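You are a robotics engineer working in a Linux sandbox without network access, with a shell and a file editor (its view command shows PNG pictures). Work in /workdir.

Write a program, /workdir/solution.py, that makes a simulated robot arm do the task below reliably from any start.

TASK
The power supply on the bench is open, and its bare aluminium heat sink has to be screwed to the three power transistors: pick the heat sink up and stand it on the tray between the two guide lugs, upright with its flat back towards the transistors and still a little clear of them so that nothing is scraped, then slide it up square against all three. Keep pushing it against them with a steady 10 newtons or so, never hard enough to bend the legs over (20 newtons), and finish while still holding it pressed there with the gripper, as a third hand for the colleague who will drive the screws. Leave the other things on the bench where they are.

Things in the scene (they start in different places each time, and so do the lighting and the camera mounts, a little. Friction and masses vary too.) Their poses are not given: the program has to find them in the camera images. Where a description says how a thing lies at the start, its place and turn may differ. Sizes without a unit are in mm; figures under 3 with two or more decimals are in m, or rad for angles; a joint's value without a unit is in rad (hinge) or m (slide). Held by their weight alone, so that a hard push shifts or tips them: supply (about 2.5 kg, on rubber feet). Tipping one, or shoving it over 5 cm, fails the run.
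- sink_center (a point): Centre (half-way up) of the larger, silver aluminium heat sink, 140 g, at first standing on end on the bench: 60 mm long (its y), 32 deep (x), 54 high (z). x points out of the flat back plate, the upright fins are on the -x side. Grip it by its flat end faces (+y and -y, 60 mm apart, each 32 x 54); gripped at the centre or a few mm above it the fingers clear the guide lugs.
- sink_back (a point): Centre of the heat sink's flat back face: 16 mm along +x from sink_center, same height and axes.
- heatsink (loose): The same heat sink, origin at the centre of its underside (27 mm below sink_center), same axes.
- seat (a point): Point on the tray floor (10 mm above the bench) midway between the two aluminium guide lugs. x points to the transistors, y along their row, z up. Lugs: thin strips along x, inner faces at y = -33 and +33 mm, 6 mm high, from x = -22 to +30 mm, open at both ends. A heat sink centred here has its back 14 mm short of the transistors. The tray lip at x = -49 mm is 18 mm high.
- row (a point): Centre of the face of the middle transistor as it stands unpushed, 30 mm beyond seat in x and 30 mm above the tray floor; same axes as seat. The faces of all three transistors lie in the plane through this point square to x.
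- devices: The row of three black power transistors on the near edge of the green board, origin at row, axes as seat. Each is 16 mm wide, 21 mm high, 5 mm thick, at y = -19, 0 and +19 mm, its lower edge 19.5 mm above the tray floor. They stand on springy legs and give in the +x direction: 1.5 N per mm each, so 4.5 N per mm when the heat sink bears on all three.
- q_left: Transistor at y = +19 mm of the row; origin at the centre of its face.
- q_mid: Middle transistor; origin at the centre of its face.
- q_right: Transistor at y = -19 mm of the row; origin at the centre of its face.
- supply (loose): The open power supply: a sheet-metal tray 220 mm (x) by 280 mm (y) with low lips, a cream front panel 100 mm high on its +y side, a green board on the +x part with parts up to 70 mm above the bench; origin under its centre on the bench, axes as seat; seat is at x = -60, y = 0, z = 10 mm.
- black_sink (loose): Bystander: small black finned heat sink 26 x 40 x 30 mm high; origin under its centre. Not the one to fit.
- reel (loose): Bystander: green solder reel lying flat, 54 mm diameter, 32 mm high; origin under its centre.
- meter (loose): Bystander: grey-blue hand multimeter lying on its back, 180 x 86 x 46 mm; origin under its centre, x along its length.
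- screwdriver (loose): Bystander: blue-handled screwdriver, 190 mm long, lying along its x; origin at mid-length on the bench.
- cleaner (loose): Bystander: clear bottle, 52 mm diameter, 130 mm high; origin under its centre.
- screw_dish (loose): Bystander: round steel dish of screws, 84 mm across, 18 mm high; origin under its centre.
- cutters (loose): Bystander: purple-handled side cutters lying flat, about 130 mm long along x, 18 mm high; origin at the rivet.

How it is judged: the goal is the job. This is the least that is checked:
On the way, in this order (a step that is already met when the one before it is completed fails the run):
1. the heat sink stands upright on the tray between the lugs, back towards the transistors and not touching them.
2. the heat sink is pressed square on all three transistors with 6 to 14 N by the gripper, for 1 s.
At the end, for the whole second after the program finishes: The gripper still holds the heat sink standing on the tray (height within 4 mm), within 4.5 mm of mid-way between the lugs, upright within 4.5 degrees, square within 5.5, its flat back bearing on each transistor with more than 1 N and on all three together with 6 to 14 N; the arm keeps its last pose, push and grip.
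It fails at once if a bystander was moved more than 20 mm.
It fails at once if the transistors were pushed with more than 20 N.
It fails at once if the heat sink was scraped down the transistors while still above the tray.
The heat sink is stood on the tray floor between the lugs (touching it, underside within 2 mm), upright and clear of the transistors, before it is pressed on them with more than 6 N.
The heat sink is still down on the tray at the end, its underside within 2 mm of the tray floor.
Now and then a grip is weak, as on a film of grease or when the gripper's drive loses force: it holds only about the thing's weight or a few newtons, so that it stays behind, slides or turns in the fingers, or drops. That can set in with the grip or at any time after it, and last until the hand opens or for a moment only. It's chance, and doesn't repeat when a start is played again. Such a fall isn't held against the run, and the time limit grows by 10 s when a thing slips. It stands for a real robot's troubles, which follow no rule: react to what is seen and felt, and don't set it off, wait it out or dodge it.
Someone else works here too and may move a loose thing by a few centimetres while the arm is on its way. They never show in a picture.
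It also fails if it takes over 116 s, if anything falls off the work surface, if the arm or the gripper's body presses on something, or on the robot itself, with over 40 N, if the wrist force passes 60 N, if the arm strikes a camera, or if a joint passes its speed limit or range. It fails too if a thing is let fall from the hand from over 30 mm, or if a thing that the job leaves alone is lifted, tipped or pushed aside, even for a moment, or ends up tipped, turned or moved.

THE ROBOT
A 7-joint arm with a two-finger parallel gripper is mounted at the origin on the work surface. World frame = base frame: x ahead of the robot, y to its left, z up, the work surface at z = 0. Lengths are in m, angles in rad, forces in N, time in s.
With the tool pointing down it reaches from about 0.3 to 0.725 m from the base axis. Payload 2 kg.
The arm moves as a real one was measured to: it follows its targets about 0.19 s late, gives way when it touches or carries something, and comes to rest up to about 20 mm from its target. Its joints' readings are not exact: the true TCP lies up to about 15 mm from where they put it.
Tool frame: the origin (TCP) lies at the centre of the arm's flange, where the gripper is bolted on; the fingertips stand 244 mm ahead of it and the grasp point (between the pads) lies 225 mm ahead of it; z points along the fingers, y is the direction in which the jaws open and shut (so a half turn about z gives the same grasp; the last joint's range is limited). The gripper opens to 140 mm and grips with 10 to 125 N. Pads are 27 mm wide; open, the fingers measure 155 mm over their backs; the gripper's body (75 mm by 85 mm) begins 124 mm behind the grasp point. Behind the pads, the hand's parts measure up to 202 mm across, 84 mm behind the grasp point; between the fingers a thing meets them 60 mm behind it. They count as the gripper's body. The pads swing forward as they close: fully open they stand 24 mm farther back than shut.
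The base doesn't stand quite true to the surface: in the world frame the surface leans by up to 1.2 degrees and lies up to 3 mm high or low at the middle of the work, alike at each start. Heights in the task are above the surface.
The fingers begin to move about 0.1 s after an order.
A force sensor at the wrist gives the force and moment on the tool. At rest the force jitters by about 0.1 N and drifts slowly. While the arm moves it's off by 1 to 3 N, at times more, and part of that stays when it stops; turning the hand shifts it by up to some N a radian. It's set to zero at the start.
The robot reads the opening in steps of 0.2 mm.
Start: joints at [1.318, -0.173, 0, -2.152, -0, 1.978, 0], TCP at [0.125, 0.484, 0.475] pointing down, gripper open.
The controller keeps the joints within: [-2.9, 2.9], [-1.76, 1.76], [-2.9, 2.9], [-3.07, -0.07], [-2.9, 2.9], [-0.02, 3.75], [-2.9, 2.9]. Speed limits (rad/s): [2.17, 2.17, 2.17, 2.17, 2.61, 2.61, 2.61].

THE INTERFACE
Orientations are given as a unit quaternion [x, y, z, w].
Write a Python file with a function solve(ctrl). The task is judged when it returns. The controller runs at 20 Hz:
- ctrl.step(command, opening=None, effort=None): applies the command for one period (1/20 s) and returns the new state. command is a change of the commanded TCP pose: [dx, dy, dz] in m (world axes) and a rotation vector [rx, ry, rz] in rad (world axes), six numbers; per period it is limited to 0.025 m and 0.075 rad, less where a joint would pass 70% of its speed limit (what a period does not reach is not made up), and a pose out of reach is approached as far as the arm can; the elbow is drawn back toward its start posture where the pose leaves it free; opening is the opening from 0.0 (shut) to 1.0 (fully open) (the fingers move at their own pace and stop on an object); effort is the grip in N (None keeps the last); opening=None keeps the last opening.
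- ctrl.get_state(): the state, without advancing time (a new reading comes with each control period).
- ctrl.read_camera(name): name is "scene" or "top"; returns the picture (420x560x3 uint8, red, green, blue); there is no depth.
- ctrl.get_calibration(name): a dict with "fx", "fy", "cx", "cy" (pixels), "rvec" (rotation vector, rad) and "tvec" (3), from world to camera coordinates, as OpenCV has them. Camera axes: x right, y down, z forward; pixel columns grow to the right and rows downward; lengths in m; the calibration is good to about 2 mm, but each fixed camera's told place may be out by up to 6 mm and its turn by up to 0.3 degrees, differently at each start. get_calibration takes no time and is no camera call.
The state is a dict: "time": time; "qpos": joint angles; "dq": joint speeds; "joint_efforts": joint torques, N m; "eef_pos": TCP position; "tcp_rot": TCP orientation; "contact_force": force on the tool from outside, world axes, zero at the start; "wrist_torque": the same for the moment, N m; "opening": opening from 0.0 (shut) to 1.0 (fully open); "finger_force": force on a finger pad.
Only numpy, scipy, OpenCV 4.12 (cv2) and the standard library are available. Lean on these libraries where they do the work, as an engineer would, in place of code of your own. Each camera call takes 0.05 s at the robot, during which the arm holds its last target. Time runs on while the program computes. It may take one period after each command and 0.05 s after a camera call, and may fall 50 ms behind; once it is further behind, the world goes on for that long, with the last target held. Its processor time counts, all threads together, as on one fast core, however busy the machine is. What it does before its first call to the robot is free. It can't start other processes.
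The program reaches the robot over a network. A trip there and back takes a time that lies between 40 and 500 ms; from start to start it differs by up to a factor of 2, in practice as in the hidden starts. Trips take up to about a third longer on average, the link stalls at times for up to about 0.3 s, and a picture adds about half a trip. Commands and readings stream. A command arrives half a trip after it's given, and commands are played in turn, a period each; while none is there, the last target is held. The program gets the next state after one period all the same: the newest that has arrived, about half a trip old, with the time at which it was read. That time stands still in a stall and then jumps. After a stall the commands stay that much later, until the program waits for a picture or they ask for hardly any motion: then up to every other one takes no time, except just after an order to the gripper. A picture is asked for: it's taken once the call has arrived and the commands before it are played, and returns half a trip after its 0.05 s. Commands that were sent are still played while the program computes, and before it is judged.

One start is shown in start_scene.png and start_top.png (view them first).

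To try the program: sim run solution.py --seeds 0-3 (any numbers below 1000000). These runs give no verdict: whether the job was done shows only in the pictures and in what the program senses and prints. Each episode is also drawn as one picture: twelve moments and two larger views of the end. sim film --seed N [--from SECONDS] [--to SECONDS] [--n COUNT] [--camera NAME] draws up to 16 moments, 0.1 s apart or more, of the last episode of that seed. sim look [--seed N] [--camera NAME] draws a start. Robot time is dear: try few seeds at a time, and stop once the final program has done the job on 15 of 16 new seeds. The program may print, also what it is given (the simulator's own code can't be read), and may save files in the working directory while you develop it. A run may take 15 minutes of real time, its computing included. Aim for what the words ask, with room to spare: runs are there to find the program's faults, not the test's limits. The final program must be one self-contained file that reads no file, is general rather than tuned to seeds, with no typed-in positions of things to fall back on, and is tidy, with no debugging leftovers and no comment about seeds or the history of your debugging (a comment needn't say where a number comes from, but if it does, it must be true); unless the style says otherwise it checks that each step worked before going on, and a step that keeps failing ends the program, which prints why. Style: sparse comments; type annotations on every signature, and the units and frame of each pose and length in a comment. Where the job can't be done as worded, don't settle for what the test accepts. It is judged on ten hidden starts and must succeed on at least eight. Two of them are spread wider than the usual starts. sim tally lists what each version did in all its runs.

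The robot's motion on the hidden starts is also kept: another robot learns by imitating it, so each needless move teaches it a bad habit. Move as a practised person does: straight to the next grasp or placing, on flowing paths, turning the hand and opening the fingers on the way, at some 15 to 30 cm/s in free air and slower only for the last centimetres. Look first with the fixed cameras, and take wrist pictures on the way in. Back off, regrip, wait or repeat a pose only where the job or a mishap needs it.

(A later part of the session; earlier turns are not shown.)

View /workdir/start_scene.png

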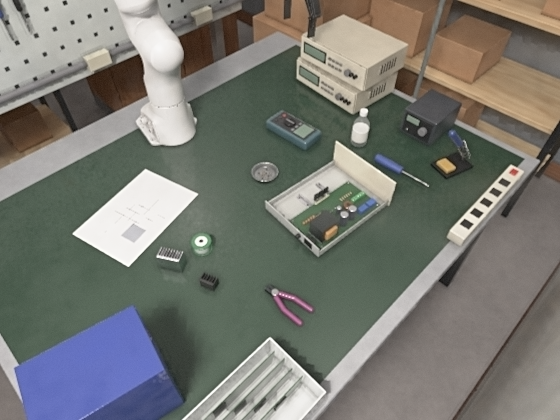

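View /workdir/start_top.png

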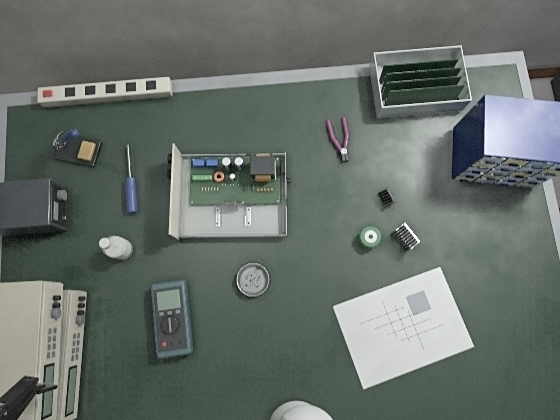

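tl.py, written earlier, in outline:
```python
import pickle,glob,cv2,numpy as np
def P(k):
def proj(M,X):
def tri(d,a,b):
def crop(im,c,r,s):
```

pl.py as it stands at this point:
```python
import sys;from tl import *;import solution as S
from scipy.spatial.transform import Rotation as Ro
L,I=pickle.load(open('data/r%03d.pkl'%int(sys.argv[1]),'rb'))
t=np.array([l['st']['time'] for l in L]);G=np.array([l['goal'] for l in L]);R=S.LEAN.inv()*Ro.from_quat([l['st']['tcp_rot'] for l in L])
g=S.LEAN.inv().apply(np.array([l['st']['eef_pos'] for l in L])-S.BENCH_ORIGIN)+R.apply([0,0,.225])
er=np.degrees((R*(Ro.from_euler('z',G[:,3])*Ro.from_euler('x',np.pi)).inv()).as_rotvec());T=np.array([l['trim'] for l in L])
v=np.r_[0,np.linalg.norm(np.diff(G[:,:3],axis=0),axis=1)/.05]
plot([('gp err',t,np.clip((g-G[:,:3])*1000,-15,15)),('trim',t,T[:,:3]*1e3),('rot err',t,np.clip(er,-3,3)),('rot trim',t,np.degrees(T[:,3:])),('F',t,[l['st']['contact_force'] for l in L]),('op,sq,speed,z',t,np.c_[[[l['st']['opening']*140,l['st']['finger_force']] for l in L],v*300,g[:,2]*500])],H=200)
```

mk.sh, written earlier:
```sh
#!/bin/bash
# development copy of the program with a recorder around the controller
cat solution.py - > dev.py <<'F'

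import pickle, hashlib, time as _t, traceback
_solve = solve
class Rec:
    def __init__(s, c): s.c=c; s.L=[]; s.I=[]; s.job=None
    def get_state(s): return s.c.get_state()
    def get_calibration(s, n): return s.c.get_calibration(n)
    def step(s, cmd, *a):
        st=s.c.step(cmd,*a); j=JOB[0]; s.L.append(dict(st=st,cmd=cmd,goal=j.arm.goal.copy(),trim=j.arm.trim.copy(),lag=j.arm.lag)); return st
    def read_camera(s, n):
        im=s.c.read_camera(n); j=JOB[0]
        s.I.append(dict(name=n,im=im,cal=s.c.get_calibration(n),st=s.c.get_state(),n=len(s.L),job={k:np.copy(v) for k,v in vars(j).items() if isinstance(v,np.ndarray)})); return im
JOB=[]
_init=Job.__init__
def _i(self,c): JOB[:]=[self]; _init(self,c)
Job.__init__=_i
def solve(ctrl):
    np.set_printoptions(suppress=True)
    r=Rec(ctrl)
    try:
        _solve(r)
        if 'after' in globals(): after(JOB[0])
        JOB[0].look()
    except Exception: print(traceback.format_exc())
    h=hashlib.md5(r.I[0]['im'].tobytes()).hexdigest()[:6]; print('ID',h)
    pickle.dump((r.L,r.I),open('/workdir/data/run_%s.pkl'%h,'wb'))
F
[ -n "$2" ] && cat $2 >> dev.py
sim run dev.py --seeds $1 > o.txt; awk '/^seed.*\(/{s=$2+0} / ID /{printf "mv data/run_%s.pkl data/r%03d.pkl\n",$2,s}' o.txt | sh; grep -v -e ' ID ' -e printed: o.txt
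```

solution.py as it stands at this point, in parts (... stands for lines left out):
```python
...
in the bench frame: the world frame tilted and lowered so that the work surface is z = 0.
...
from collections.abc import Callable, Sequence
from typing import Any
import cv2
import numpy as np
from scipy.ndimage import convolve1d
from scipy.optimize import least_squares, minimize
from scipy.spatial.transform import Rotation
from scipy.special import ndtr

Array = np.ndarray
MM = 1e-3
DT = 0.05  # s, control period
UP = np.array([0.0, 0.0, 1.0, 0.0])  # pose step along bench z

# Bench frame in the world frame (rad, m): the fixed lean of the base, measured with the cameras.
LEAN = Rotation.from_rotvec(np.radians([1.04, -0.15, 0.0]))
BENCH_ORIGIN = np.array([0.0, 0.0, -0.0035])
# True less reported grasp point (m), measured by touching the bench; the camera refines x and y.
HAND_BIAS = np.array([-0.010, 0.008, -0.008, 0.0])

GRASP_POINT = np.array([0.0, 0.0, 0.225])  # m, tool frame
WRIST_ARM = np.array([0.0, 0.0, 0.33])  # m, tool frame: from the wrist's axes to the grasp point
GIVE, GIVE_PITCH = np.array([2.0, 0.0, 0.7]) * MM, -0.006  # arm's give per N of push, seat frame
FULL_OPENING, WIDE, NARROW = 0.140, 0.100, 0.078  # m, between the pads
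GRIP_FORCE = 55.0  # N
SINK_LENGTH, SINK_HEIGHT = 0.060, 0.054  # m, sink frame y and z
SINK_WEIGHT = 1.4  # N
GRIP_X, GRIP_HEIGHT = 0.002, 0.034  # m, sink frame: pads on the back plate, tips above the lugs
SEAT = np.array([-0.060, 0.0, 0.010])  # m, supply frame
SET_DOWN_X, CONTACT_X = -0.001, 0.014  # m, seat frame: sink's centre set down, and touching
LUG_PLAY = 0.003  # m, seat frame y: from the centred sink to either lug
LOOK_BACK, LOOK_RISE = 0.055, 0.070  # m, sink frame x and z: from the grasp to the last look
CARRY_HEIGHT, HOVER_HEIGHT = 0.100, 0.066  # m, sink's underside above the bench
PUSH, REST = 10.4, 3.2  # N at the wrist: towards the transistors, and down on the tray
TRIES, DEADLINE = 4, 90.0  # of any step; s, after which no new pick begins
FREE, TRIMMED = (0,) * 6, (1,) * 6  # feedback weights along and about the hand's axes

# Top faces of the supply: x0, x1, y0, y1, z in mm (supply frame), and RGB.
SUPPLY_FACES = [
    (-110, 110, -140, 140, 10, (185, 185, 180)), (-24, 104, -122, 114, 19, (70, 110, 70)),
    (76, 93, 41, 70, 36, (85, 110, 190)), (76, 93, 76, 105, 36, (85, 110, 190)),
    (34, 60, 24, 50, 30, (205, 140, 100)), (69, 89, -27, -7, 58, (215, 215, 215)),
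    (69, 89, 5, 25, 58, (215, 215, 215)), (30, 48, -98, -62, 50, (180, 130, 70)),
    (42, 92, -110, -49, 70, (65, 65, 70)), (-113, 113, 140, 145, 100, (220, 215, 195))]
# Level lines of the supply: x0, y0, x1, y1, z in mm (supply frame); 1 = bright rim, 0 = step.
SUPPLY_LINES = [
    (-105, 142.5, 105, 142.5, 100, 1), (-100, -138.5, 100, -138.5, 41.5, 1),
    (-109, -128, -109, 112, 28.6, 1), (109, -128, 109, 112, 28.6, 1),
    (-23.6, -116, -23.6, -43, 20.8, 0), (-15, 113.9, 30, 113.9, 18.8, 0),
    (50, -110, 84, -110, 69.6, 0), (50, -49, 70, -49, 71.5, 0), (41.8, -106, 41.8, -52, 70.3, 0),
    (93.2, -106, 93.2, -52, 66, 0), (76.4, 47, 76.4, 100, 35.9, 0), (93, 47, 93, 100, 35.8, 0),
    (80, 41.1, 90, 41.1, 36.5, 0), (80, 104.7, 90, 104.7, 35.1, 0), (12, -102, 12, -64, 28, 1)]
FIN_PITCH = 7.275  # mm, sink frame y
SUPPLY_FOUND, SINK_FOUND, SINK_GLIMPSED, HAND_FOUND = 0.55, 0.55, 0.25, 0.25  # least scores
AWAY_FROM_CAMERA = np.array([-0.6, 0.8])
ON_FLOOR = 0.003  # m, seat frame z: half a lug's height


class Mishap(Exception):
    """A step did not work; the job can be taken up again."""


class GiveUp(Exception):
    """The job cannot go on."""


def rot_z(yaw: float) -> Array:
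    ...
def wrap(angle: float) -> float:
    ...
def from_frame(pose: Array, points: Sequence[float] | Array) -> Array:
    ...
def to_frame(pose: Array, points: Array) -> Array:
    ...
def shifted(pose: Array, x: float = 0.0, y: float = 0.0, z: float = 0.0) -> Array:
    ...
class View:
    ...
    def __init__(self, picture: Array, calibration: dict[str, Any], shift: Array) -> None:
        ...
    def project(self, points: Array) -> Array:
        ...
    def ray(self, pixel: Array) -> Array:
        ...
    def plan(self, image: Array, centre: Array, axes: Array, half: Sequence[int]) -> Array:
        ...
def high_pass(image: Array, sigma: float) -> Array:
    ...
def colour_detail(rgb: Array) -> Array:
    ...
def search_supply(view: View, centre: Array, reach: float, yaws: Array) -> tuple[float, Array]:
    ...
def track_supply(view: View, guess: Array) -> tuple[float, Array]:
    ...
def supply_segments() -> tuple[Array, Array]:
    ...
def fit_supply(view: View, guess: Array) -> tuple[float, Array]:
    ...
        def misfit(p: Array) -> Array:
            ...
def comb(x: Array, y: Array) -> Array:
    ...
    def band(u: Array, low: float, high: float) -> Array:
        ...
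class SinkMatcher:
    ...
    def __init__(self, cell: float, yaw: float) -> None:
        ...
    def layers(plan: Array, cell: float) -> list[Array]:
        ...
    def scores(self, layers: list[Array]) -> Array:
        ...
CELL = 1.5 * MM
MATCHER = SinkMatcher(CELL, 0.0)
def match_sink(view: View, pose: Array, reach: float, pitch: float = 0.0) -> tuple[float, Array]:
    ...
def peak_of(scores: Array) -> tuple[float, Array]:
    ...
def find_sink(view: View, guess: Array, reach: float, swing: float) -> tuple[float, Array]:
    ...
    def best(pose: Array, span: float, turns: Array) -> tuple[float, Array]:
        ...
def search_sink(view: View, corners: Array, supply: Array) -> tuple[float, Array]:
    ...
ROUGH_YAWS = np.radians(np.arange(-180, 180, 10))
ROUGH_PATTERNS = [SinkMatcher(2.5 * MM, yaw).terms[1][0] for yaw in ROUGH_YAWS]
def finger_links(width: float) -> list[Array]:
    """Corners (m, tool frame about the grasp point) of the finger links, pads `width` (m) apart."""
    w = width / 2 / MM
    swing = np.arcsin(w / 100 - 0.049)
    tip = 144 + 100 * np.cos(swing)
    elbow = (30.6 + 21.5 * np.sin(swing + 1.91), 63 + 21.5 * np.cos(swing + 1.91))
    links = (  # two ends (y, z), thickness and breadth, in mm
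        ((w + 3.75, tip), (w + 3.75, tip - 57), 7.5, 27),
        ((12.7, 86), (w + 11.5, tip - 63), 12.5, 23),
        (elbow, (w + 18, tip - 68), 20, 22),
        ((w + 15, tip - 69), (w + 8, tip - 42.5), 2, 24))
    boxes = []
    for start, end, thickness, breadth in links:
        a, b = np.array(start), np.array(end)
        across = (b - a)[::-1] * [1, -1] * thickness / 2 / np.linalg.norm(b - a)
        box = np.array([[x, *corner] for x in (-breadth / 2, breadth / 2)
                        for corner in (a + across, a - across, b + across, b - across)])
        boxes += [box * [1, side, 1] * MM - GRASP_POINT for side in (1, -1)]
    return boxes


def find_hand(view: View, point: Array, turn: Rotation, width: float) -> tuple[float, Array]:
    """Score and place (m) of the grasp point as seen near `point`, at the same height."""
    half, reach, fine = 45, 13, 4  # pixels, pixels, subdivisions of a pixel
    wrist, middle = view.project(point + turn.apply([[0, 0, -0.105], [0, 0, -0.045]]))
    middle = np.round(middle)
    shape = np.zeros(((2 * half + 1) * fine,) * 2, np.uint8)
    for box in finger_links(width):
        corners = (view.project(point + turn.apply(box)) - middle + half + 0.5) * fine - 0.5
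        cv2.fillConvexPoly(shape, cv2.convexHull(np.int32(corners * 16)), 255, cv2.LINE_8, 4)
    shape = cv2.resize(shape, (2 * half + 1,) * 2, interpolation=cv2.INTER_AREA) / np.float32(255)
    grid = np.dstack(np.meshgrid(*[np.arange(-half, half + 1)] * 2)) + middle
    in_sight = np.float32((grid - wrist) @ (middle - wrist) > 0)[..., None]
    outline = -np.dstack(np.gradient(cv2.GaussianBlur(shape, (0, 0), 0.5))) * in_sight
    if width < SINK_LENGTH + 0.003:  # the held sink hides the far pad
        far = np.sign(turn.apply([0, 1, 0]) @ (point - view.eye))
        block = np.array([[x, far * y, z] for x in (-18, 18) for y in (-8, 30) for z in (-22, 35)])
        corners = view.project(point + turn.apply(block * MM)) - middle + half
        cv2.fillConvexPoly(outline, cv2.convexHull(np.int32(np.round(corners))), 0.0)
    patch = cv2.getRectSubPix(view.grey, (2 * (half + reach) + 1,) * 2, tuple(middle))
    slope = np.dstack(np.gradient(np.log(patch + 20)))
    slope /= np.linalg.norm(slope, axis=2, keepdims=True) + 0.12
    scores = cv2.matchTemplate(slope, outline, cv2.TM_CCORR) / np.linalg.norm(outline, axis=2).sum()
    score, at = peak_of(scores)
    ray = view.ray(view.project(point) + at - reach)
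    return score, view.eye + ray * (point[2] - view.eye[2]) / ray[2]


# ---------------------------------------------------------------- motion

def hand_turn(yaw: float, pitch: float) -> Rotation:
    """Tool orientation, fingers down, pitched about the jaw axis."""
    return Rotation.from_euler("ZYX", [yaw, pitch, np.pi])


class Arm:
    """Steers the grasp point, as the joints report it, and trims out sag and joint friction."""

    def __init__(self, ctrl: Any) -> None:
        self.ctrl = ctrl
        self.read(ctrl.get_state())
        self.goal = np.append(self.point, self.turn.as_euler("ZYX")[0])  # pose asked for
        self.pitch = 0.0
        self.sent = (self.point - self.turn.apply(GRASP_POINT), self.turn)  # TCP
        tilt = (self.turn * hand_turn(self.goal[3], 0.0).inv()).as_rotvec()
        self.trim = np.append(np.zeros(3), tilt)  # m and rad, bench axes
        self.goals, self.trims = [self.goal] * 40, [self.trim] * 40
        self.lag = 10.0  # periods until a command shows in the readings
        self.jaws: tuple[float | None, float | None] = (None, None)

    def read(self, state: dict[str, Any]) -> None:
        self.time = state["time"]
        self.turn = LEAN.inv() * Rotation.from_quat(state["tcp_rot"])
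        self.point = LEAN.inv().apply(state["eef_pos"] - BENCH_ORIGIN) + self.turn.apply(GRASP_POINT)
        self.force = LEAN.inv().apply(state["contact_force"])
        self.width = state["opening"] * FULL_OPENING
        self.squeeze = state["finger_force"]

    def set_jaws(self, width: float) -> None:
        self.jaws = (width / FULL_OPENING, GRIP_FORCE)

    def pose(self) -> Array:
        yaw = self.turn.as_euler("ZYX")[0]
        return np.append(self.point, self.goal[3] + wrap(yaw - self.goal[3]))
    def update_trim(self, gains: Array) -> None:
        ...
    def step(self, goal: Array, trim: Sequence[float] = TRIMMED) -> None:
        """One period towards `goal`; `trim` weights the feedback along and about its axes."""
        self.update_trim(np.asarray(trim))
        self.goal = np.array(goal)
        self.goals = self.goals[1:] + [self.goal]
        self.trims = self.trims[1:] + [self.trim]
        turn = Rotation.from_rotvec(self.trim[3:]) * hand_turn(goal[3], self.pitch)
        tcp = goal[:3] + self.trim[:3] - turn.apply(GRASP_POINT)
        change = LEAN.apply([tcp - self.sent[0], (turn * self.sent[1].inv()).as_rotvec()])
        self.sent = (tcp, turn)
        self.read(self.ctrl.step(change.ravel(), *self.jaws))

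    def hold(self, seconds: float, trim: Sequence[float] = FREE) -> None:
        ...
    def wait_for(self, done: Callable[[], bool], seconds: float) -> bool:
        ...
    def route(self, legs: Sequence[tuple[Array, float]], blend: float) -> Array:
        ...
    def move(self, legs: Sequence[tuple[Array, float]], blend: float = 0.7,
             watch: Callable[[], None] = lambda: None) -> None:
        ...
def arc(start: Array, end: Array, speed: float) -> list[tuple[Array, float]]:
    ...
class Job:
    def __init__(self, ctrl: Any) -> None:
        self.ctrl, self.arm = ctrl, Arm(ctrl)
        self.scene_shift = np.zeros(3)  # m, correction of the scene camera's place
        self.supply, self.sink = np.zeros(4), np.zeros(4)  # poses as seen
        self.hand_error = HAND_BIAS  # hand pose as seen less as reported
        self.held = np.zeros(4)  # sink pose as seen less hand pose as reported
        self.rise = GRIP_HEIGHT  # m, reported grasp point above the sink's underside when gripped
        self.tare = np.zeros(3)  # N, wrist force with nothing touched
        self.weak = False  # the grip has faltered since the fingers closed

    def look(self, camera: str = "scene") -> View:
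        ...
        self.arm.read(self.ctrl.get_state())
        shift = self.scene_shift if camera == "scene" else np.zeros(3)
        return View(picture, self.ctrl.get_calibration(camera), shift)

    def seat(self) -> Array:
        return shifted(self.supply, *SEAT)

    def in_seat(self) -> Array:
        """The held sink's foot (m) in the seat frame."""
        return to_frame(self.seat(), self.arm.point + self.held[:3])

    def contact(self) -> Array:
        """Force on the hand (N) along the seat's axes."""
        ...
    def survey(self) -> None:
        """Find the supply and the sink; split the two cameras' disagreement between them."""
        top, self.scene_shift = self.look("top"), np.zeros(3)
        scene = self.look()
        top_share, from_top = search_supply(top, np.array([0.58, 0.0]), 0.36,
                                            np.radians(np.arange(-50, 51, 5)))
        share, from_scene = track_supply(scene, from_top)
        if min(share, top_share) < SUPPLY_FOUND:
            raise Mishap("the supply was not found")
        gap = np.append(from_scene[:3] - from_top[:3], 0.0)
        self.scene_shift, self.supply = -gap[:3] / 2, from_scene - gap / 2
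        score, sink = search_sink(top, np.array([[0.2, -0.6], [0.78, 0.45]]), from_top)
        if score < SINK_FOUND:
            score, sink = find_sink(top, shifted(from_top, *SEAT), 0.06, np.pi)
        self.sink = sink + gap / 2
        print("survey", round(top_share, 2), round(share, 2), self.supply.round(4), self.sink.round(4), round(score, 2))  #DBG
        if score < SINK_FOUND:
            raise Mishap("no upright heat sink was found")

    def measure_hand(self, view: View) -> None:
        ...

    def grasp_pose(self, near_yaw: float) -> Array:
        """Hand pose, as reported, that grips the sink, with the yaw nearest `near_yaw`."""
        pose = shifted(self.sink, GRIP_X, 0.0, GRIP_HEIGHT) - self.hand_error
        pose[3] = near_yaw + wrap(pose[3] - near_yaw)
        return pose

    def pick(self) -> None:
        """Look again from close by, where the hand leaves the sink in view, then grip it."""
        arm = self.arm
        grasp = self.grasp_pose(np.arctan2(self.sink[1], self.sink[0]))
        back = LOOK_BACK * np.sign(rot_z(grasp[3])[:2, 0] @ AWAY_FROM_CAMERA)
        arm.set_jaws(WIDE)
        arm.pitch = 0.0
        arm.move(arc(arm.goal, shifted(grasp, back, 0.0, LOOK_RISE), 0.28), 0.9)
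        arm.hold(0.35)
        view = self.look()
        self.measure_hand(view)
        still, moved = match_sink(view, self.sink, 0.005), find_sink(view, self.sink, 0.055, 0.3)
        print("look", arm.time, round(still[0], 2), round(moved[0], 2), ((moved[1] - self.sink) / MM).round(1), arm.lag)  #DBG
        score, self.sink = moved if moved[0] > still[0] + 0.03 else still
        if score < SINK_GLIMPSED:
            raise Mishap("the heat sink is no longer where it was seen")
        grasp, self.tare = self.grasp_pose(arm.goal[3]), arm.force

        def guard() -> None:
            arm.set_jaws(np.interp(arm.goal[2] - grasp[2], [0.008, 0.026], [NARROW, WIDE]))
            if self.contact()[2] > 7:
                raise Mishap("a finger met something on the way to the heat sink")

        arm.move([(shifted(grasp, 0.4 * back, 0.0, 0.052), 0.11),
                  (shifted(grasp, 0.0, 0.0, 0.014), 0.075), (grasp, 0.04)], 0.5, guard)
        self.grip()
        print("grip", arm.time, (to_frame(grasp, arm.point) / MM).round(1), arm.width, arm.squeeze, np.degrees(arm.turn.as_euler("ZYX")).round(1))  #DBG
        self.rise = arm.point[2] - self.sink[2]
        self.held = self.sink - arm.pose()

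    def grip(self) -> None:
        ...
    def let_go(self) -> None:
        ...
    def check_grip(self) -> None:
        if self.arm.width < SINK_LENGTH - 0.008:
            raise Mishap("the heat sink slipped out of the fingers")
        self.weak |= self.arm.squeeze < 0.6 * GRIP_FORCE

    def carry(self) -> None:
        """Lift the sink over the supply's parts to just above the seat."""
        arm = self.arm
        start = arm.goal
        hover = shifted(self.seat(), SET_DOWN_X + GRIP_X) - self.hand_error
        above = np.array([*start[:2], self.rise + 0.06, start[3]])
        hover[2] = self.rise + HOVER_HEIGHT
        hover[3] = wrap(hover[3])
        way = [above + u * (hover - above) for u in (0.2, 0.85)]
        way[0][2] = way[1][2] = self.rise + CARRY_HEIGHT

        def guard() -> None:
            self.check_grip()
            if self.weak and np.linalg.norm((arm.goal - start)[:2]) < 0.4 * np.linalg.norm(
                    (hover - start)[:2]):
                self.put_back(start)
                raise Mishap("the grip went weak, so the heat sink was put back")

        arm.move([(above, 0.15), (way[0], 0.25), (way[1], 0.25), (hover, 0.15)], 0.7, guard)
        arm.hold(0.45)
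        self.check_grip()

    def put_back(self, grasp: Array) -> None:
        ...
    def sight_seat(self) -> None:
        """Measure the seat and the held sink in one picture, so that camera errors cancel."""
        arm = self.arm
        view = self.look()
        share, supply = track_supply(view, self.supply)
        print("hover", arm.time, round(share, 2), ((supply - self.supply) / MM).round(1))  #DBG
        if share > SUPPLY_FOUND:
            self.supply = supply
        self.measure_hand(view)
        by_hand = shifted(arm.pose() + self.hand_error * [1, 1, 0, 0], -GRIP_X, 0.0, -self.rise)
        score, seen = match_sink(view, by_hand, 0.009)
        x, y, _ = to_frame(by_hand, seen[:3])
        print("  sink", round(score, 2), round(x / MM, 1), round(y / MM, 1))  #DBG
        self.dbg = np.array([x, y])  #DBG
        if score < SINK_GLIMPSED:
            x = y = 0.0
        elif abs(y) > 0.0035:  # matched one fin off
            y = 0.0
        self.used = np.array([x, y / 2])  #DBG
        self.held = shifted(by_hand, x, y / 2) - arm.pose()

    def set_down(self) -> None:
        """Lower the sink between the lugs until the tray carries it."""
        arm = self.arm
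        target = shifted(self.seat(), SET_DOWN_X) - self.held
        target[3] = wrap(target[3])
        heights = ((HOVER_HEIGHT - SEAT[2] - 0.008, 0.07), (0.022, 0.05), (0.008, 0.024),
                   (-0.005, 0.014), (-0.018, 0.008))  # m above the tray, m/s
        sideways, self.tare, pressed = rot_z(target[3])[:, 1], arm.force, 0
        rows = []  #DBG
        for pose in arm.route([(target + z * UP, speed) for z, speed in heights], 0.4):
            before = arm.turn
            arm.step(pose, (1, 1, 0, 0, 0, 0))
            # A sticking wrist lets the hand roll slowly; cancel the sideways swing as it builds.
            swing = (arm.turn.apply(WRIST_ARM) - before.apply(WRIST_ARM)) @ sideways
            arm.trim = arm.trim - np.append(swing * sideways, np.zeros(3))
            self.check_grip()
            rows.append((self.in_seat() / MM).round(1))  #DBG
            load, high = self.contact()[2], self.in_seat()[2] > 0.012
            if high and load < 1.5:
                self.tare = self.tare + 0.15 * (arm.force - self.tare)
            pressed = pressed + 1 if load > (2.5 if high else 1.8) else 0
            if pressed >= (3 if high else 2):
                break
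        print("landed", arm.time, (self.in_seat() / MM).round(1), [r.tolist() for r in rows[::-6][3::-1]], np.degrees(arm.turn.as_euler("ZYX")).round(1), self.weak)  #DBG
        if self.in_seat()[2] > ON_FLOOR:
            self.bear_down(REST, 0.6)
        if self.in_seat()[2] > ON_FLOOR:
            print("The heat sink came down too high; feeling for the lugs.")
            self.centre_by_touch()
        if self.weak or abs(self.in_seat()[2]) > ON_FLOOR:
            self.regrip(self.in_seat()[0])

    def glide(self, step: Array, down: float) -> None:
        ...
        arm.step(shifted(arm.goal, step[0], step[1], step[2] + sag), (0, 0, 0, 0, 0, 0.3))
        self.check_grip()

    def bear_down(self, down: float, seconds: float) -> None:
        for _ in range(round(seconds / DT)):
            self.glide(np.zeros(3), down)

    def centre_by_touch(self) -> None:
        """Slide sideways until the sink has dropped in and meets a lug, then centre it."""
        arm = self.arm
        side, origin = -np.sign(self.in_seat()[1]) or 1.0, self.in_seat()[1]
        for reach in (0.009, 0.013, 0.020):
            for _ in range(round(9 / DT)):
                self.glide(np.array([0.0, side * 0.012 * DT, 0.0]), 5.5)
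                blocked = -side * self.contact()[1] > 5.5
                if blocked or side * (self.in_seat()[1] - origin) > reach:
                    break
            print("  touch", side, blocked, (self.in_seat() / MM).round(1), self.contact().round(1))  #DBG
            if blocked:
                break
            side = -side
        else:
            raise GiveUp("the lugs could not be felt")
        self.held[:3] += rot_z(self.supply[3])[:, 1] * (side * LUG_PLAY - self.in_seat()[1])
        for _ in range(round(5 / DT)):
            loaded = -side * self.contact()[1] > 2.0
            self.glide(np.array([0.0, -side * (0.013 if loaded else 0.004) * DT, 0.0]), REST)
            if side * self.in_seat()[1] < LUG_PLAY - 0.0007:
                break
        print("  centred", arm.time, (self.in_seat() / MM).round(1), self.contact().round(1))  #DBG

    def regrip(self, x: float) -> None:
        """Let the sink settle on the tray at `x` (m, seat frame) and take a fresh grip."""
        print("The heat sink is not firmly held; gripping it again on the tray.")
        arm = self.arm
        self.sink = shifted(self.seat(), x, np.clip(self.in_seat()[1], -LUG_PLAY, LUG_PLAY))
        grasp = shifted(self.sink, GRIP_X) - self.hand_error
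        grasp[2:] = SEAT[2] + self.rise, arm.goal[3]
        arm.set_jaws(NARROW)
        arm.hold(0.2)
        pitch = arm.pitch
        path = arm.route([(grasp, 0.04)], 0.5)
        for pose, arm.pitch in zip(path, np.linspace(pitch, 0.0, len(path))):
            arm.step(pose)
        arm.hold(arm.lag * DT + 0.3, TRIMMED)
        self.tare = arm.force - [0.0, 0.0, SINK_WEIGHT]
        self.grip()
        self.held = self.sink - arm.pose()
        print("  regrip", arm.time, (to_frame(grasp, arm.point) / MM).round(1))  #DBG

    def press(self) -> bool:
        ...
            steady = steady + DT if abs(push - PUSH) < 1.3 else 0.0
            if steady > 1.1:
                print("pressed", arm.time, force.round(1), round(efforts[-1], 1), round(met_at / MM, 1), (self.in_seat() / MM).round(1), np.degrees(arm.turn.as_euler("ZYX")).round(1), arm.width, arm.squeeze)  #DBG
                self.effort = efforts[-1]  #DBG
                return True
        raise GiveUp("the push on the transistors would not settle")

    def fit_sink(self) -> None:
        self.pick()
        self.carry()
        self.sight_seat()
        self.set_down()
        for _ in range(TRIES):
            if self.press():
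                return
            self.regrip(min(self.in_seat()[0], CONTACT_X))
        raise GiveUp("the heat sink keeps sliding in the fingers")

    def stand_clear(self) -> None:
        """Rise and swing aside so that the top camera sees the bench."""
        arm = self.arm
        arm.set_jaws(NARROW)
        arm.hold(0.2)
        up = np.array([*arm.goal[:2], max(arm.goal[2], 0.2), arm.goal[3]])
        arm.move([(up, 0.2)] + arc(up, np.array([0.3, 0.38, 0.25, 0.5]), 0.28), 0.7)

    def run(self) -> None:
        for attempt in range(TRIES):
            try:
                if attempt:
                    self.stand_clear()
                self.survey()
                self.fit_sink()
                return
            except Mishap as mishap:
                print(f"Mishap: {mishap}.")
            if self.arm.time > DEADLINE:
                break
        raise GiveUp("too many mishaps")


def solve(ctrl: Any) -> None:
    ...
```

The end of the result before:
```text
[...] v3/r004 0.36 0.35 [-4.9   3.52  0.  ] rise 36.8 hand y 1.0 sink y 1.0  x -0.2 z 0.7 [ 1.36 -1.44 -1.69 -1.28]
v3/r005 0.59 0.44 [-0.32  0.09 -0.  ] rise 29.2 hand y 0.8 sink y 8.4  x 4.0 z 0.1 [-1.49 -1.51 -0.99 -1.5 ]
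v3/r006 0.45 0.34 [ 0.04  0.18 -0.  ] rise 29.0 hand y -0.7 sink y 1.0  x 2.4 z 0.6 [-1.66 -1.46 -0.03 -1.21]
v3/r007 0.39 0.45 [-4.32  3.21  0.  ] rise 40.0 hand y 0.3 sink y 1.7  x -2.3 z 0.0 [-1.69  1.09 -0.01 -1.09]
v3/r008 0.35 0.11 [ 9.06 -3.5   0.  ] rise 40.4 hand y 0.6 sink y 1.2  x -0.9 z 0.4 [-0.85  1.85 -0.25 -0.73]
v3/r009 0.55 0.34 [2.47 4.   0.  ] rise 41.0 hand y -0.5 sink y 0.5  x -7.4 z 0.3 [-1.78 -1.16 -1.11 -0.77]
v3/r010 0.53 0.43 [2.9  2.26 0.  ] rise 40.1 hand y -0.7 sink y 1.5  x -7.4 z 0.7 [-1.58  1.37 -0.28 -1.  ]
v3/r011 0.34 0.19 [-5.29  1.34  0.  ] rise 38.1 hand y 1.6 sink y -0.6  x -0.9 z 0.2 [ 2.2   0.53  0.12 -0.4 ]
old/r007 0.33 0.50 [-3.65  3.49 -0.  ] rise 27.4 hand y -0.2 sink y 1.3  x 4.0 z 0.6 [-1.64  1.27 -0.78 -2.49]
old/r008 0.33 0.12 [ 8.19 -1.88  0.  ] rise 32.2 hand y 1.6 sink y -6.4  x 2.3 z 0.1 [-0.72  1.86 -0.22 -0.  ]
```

```bash
cd /workdir; python3 - <<'E'
s=open('solution.py').read()
def R(a,b):
    global s
    assert a in s,a
    s=s.replace(a,b)
def between(a,b,new):
    global s
    i=s.index(a);j=s.index(b,i);s=s[:i]+new+s[j:]
between("# Bench frame in the world","GRASP_POINT =",'''# Calibration of this cell, fitted to pictures and touches: the bench frame in the world frame
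# (rad, m), and true less reported joint angles (rad). The camera corrects what is left.
LEAN = Rotation.from_rotvec(np.radians([0.95, -0.24, 0.0]))
BENCH_ORIGIN = np.array([0.0, 0.0, -0.0022])
JOINT_OFFSETS = np.array([-16.0, 5.7, 14.1, -7.6, 29.6, -8.4, -2.0]) * 1e-3
# The arm's links up to the flange, modified Denavit-Hartenberg: a (m), d (m), quarter twists.
LINKS = [(0, 0.333, 0), (0, 0, -1), (0, 0.316, 1), (0.0825, 0, 1), (-0.0825, 0.384, -1),
         (0, 0, 1), (0.088, 0.107, 1)]

''')
R("self.hand_error = HAND_BIAS  #","self.hand_error = np.zeros(4)  #")
R("boxes += [box * [1, side, 1] * MM - GRASP_POINT for side in (1, -1)]","boxes += [box * [1, side, 1] * MM - GRASP_POINT for side in (1, -1)]")
R("tip = 144 + 100","tip = 138 + 100");R("63 + 21.5 * np.cos","57 + 21.5 * np.cos");R("((12.7, 86)","((12.7, 80)")
R("[[0, 0, -0.105], [0, 0, -0.045]]","[[0, 0, -0.111], [0, 0, -0.051]]")
R("for z in (-22, 35)]","for z in (-24, 30)]")
# lug centre
import re
i=s.index("SUPPLY_LINES = [");j=s.index("FIN_PITCH =")
rows=eval(s[i+15:j]);rows=[(a,round(b-.6,1),c,round(d-.6,1),z,k) for a,b,c,d,z,k in rows]
f=lambda r:'('+', '.join('%g'%v for v in r)+')';out='';line='   '
for r in rows:
    if len(line)+len(f(r))>97: out+=line+'\n';line='   '
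    line+=' '+f(r)+','
s=s[:i]+"SUPPLY_LINES = [\n"+out+line[:-1]+"]\n"+s[j:]
R('''class Arm:
    """Steers the grasp point, as the joints report it, and trims out sag and joint friction."""
''','''def flange(joints: Array) -> Array:
    """The TCP's 4 x 4 transform (m) in the world frame."""
    total = np.eye(4)
    for (a, d, twist), angle in zip(LINKS, joints):
        c, s, ct, st = np.cos(angle), np.sin(angle), 1 - abs(twist), twist
        total = total @ np.array([[c, -s, 0, a], [s * ct, c * ct, -st, -d * st],
                                  [s * st, c * st, ct, d * ct], [0, 0, 0, 1]])
    return total


class Arm:
    """Steers the grasp point by the joint readings, trimming out sag and joint friction."""
''')
R('''        self.sent = (self.point - self.turn.apply(GRASP_POINT), self.turn)  # TCP
''','''        self.sent = self.to_controller(self.point, self.turn)
''')
between("        self.turn = LEAN.inv() * Rotation.from_quat","        self.force =",'''        true = flange(state["qpos"] + JOINT_OFFSETS)
        turn = Rotation.from_matrix(true[:3, :3])
        self.skew = (state["eef_pos"] - true[:3, 3],  # reported less true TCP, world frame
                     Rotation.from_quat(state["tcp_rot"]) * turn.inv())
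        self.turn = LEAN.inv() * turn
        self.point = LEAN.inv().apply(true[:3, 3] + turn.apply(GRASP_POINT) - BENCH_ORIGIN)
''')
R('''    def set_jaws(''','''    def to_controller(self, point: Array, turn: Rotation) -> tuple[Array, Rotation]:
        """The TCP pose (m, world frame) to command for a grasp point and a tool orientation."""
        tcp = LEAN.apply(point - turn.apply(GRASP_POINT)) + BENCH_ORIGIN
        return tcp + self.skew[0], self.skew[1] * LEAN * turn

    def set_jaws(''')
between("        tcp = goal[:3] + self.trim[:3]","    def hold(",'''        tcp, turn = self.to_controller(goal[:3] + self.trim[:3], turn)
        change = np.append(tcp - self.sent[0], (turn * self.sent[1].inv()).as_rotvec())
        self.sent = (tcp, turn)
        self.read(self.ctrl.step(change, *self.jaws))

''')
R('''    """A step did not work; the job can be taken up again."""
''','''    """A step did not work; the sink should still stand near where it was picked up."""


class Lost(Mishap):
    """The sink or the supply has to be searched for afresh."""
''')
R('raise Mishap("the supply was not found")','raise Lost("the supply was not found")')
R('raise Mishap("no upright','raise Lost("no upright')
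R('raise Mishap("the heat sink is no longer','raise Lost("the heat sink is no longer')
R('''    def pick(self) -> None:
''','''    def pick(self, again: bool) -> None:
''')
between("        grasp = self.grasp_pose(np.arctan2(","        arm.hold(0.35)",'''        grasp = self.grasp_pose(arm.goal[3] if again else np.arctan2(self.sink[1], self.sink[0]))
        back = LOOK_BACK * np.sign(rot_z(grasp[3])[:2, 0] @ AWAY_FROM_CAMERA)
        stand_off = shifted(grasp, back, 0.0, LOOK_RISE)
        if again:
            arm.set_jaws(NARROW)
            up = np.array([*arm.goal[:2], max(arm.goal[2], stand_off[2]), arm.goal[3]])
            legs = [(up, 0.15), (stand_off, 0.2)]
        else:
            arm.set_jaws(WIDE)
            legs = arc(arm.goal, stand_off, 0.28)
        arm.pitch = 0.0
        arm.move(legs, 0.5 if again else 0.9)
        arm.set_jaws(WIDE)
''')
R("if score < SINK_GLIMPSED:\n            raise Lost","if score < (SINK_FOUND if again else SINK_GLIMPSED):\n            raise Lost")
R('''            raise Mishap("the heat sink slipped out of the fingers")
''','''            near = np.linalg.norm(self.arm.point - self.sink[:3]) < 0.11
            raise (Mishap if near else Lost)("the heat sink slipped out of the fingers")
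''')
between("        by_hand = shifted(arm.pose()","    def set_down(",'''        top = arm.pose() + self.hand_error
        top[:3] += arm.turn.apply([-GRIP_X, 0.0, self.rise - SINK_HEIGHT])
        score, seen = match_sink(view, top - SINK_HEIGHT * UP, 0.009)
        x, y, _ = to_frame(top, seen[:3])
        print("  sink", round(score, 2), round(x / MM, 1), round(y / MM, 1))  #DBG
        # The fingers tell roughly where the sink's middle is; the fins, exactly, but for a pitch.
        y -= np.round(y / (FIN_PITCH * MM)) * FIN_PITCH * MM
        self.dbg = np.array([x, y])  #DBG
        self.used = np.array([x, y / 2])  #DBG
        top = shifted(top, x if score > SINK_GLIMPSED else 0.0, y / 2)
        self.in_hand = arm.turn.inv().apply(top[:3] - self.hand_error[:3] - arm.point) + [0, 0, SINK_HEIGHT]

''')
R("        self.held = np.zeros(4)  # sink pose as seen less hand pose as reported\n","        self.in_hand = np.zeros(3)  # m, tool frame: from the grasp point to the sink's foot\n")
R("return to_frame(self.seat(), self.arm.point + self.held[:3])","return to_frame(self.seat(), self.arm.point + self.reach())")
R('''    def in_seat(self)''','''    def reach(self) -> Array:
        """From the reported grasp point to the held sink's foot as seen (m)."""
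        return self.hand_error[:3] + self.arm.turn.apply(self.in_hand)

    def in_seat(self)''')
R("        self.held = self.sink - arm.pose()\n\n    def grip","\n    def grip")
R("        self.held = self.sink - arm.pose()\n        print(\"  regrip","        self.in_hand = arm.turn.inv().apply(self.sink[:3] - self.hand_error[:3] - arm.point)\n        print(\"  regrip")
R('''        target = shifted(self.seat(), SET_DOWN_X) - self.held
        target[3] = wrap(target[3])
''','''        target = shifted(self.seat(), SET_DOWN_X) - np.append(self.reach(), 0.0)
''')
R("        hover[3] = wrap(hover[3])\n","")
between("    def centre_by_touch(","    def regrip(",'''    def feel_for_gap(self) -> None:
        """Slide sideways until the sink drops in or meets a lug, then ease off that lug."""
        start = self.in_seat()
        side = -np.sign(start[1]) or 1.0
        for reach in (0.010, 0.014, 0.022):  # m from the start, to alternate sides
            for _ in range(round(6 / DT)):
                self.glide(np.array([0.0, side * 0.012 * DT, 0.0]), 5.5)
                moved = self.in_seat() - start
                found = -side * self.contact()[1] > 5.5 or (
                    moved[2] < -0.004 and abs(self.in_seat()[2]) < ON_FLOOR and not self.weak)
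                if found or side * moved[1] > reach:
                    break
            print("  touch", side, found, (self.in_seat() / MM).round(1), self.contact().round(1))  #DBG
            if found:
                break
            side = -side
        else:
            raise GiveUp("the gap between the lugs could not be felt")
        for _ in range(round(2.2 / DT)):
            self.glide(np.array([0.0, 0.002 * self.contact()[1] * DT, 0.0]), REST)
        print("  eased", self.arm.time, (self.in_seat() / MM).round(1), self.contact().round(1))  #DBG

''')
R("self.centre_by_touch()","self.feel_for_gap()")
R("np.clip(self.in_seat()[1], -LUG_PLAY, LUG_PLAY)","self.in_seat()[1]")
R("LUG_PLAY = 0.003  # m, seat frame y: from the centred sink to either lug\n","")
R("ON_FLOOR = 0.003 ","ON_FLOOR = 0.0033 ");R("0.7]) * MM, -0.006 ","0.7]) * MM, -0.0055 ")
R('''    def fit_sink(self) -> None:
        self.pick()
''','''    def fit_sink(self, again: bool) -> None:
        self.pick(again)
''')
R("np.array([0.3, 0.38, 0.25, 0.5])","np.array([0.3, 0.35, 0.25, 0.5])")
between("        for attempt in range(TRIES):\n            try","            if self.arm.time > DEAD",'''        lost = True
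        for attempt in range(TRIES):
            try:
                if lost and attempt:
                    self.stand_clear()
                if lost:
                    self.survey()
                self.fit_sink(again=not lost)
                return
            except Mishap as mishap:
                print(f"Mishap: {mishap}.")
                lost = isinstance(mishap, Lost)
''')
open('solution.py','w').write(s)
E
cat > chk.py <<'E'
from tl import *;import solution as S
L,I=pickle.load(open('data/v3/r003.pkl','rb'))
class C:
    def get_state(s): return I[3]['st']
a=S.Arm(C());print(a.point,a.sent[0],I[3]['st']['eef_pos'],a.sent[1].as_quat(),I[3]['st']['tcp_rot'])
E
python3 chk.py && ./mk.sh 11-16 probe.py; python3 pl.py 12
```

View /workdir/pics/p.png

```text
[ 5.61945506e-01 -5.19297142e-04  9.78614041e-02] [ 0.57070939 -0.01060865  0.32955599] [ 0.57070939 -0.01060865  0.32955599] [ 0.99995251  0.0070836  -0.00273842 -0.0061071 ] [ 0.99995251  0.0070836  -0.00273842 -0.0061071 ]
seed 11: ran (42.06 s, 0.23 s of it while the program computed)
  peaks (forces smoothed over 0.04 s; joint_speed as a share of its limit): {'wrist_N': 10.57, 'joint_speed': 0.31}
    survey 0.9 1.0 [ 0.5031  0.2054  0.     -0.2347] [ 0.5306 -0.4577  0.      2.7425] 0.83
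      hand 0.47 [-5.   1.1  0. ]
    look 7.3083 0.65 0.66 [ -0.5   2.    0.  -15. ] 15.00457588440431
    grip 10.1083 [-1.2  0.9  3.2] 0.058824 54.74574350959301 [ 157.2   -0.1 -179.9]
    hover 15.3583 0.94 [ 0.  -0.   0.   1.1]
      hand 0.31 [-10.7   7.5  -0. ]
      sink 0.18 -1.9 0.4
    landed 17.8417 [0.  1.2 4.7] [[-0.7, -1.6, 20.1], [-0.4, -0.4, 14.3], [-0.5, 0.9, 8.6], [0.0, 1.2, 4.7]] [ -15.2   -0.4 -179.9] False
    The heat sink came down too high; feeling for the lugs.
      touch -1.0 False [ 6.6 -8.8  4.6] [-3.   2.3  8.8]
      touch 1.0 True [0.5 6.  0.6] [-0.1  0.2 -0.1]
      eased 26.7333 [ 1.9 11.4 -0.2] [-0.1  0.1  2.8]
    pressed 31.2917 [-10.1   0.4   3.1] 12.1 8.0 [ 9.  10.7  0.2] [-13.3  -1.5 179.6] 0.058824 54.62295488596283
    The heat sink is held against the transistors.
      y err: hand 8.4 sink 8.7
    PROBE [[7.1, 11.7, -0.1], [6.0, 5.3, 0.1]] gap 6.4 centre 8.5
seed 12: ran (31.48 s, 0.16 s of it while the program computed)
  peaks (forces smoothed over 0.04 s; joint_speed as a share of its limit): {'wrist_N': 11.13, 'joint_speed': 0.53}
    survey 0.97 0.9 [ 0.6282  0.1913  0.     -0.1578] [ 0.4744 -0.1632  0.      1.1567] 0.75
      hand 0.37 [9.3 6.2 0. ]
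    look 5.7917 0.56 0.62 [  1.7   4.    0.  -15. ] 13.920130141771113
    grip 8.6583 [ 1.6 -1.1 -0.2] 0.058596 57.81394415113027 [ 65.4  -0.3 179.9]
    hover 12.4583 0.81 [-0.2 -0.   0.  -0.7]
      hand 0.28 [ 4.  -1.6 -0. ]
      sink 0.33 3.2 2.2
    landed 15.1 [ 0.6 -0.3  0.6] [[-2.0, -1.5, 11.8], [-1.0, -1.1, 5.3], [-0.6, -0.7, 1.5], [0.6, -0.3, 0.6]] [ -7.6   0.1 179.6] False
    pressed 19.6167 [-10.2  -0.5   2.8] 17.0 16.4 [18.9  0.8  1.2] [ -9.3  -1.5 179.2] 0.058596 57.6164878543932
    The heat sink is held against the transistors.
      y err: hand -0.7 sink 1.4
    PROBE [[14.9, 3.5, 0.8], [12.9, -2.9, 0.7]] gap 6.4 centre 0.3
seed 13: ran (38.49 s, 0.33 s of it while the program computed)
  peaks (forces smoothed over 0.04 s; joint_speed as a share of its limit): {'wrist_N': 10.24, 'joint_speed': 0.23}; upsets: ['heatsink was moved 32 mm at 5.3 s']
    survey 1.0 1.0 [ 0.5901  0.1907  0.     -0.1228] [ 0.3801 -0.304   0.     -2.598 ] 0.85
      hand 0.59 [7.5 3.2 0. ]
    look 7.1333 0.16 0.47 [-15.9 -22.7   0.    0. ] 15.514865103714532
    grip 10.0583 [-0.3  1.7  1.7] 0.058368 57.707061593576725 [-149.4   -0.  -179.8]
    hover 14.9583 0.94 [-0.1 -0.1  0.   0.6]
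      hand 0.44 [2.  3.1 0. ]
      sink 0.25 0.1 7.5
    landed 17.8167 [ 0.5 -0.2 -0.8] [[-1.2, -0.5, 11.6], [-0.6, -0.7, 6.1], [-0.3, -0.2, 1.8], [0.5, -0.2, -0.8]] [ -8.2   0.2 180. ] True
    The heat sink is not firmly held; gripping it again on the tray.
      regrip 21.0167 [ 5.6  2.4 -0.9]
    pressed 25.825 [-10.3  -0.9   2.2] 20.2 15.5 [17.5 -2.9  2.1] [  -6.7   -2.6 -179.8] 0.058368 57.61714518070221
    The heat sink is held against the transistors.
      y err: hand -2.7 sink -2.5
    PROBE [[8.1, 0.0, -0.0], [2.9, -5.2, 0.0]] gap 5.2 centre -2.6
seed 14: ran (44.49 s, 0.41 s of it while the program computed)
  peaks (forces smoothed over 0.04 s; joint_speed as a share of its limit): {'wrist_N': 10.46, 'joint_speed': 0.4}
    survey 0.9 0.87 [0.689  0.1241 0.     0.1802] [ 0.613  -0.3246  0.      1.2417] 0.73
      hand 0.23 [ 3.1 11.9  0. ]
    look 7.7667 0.42 0.49 [-0.7 -0.   0.  15. ] 17.13002993505649
    grip 10.8333 [ 2.1 -1.7  4.3] 0.058368 56.37246013226104 [ 72.1   0.1 180. ]
    hover 15.275 0.84 [ 0.2 -0.2  0.  -0.4]
      hand 0.28 [-2.2  5.4  0. ]
      sink 0.13 8.3 -5.8
    landed 18.4 [-0.   0.7  0.2] [[-1.3, -2.1, 12.6], [-0.8, -1.1, 7.3], [-0.3, 0.7, 3.1], [-0.0, 0.7, 0.2]] [ 11.7   0.4 179.8] False
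      slip 21.725 False 24.5 19.0 [-5.3 -0.1  1.8]
    The heat sink is not firmly held; gripping it again on the tray.
      regrip 25.925 [ 2.4 -0.4 -2.8]
    pressed 30.6 [-10.2  -0.1   2.7] 22.2 19.0 [22.5 -0.9  0.7] [ 10.1  -0.1 179.7] 0.058368 55.9195676073432
    The heat sink is held against the transistors.
      y err: hand -2.2 sink -0.7
    PROBE [[6.0, 1.8, -0.1], [5.3, -4.8, 0.0]] gap 6.5 centre -1.5
seed 15: ran (34.26 s, 0.38 s of it while the program computed)
  peaks (forces smoothed over 0.04 s; joint_speed as a share of its limit): {'wrist_N': 11.11, 'joint_speed': 0.42}
    survey 0.94 0.97 [ 0.618   0.243   0.     -0.2321] [ 0.5395 -0.3729  0.      1.3163] 0.67
      hand 0.29 [ 3.6  6.8 -0. ]
    look 7.1333 0.71 0.74 [-2.3  1.5  0.   0. ] 14.318419102150143
    grip 10.1667 [ 0.8 -2.2  4.4] 0.058596 55.871637571253814 [ 75.6   0.1 180. ]
    hover 15.2417 0.9 [-0.  -0.1  0.   0.4]
      hand 0.36 [ 0.6  0.4 -0. ]
      sink 0.24 1.1 3.7
    landed 17.975 [ 1.  -1.8  0.4] [[1.3, -4.4, 12.9], [-0.5, -1.4, 6.5], [-0.0, -1.7, 4.1], [1.0, -1.8, 0.4]] [-11.7  -0.4 178.8] False
    pressed 22.9 [-10.2  -1.3   2.9] 16.7 13.7 [16.3 -1.3  0.9] [-13.3  -1.8 178.4] 0.058596 55.96436001069378
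    The heat sink is held against the transistors.
      y err: hand -2.6 sink -6.3
    PROBE [[13.1, -1.2, 0.4], [6.9, -7.7, 0.2]] gap 6.4 centre -4.4
seed 16: ran (47.06 s, 0.19 s of it while the program computed)
  peaks (forces smoothed over 0.04 s; joint_speed as a share of its limit): {'wrist_N': 10.86, 'joint_speed': 0.31}; upsets: ['heatsink was moved 20 mm at 5.9 s']
    survey 0.94 1.0 [ 0.683   0.0849  0.     -0.0789] [ 0.3881 -0.3746  0.     -2.9021] 0.81
      hand 0.56 [ 5.8  2.5 -0. ]
    look 7.8417 0.22 0.69 [21.4  0.3  0.   0. ] 16.680957930990445
    grip 10.975 [0.3 2.8 3.4] 0.058368 56.97215667642135 [-166.3    0.2 -179.8]
    Mishap: the grip went weak, so the heat sink was put back.
      hand 0.58 [ 6.1  2.3 -0. ]
    look 18.1083 0.55 0.56 [ 1.  -2.9  0.  15. ] 16.680957930990445
    grip 21.1 [-1.1 -0.   3. ] 0.058368 57.79143675346859 [-165.9    0.1  179.9]
    hover 26.1 0.94 [-0.1 -0.3  0.   1.6]
      hand 0.41 [ 1.8 -0.6 -0. ]
      sink 0.2 -0.3 -6.1
    landed 28.9417 [-0.9 -0.2  0.5] [[-5.9, -1.7, 12.3], [-3.9, -0.9, 7.4], [-2.0, -0.8, 2.9], [-0.9, -0.2, 0.5]] [ -5.8   0.5 178.5] False
    pressed 34.2583 [-10.1  -0.2   2.8] 16.9 17.1 [19.3  1.7  0.6] [ -4.4  -0.8 178.6] 0.058368 57.8767523063766
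    The heat sink is held against the transistors.
      y err: hand -0.0 sink 1.2
    PROBE [[15.9, 2.7, 0.1], [14.8, -1.5, -0.0]] gap 4.2 centre 0.6
seed 11 drawn, picture: /workdir/pics/film_54_11.png
seed 12 drawn, picture: /workdir/pics/film_54_12.png
seed 13 drawn, picture: /workdir/pics/film_54_13.png
seed 14 drawn, picture: /workdir/pics/film_54_14.png
seed 15 drawn, picture: /workdir/pics/film_54_15.png
seed 16 drawn, picture: /workdir/pics/film_54_16.png
6 run
```

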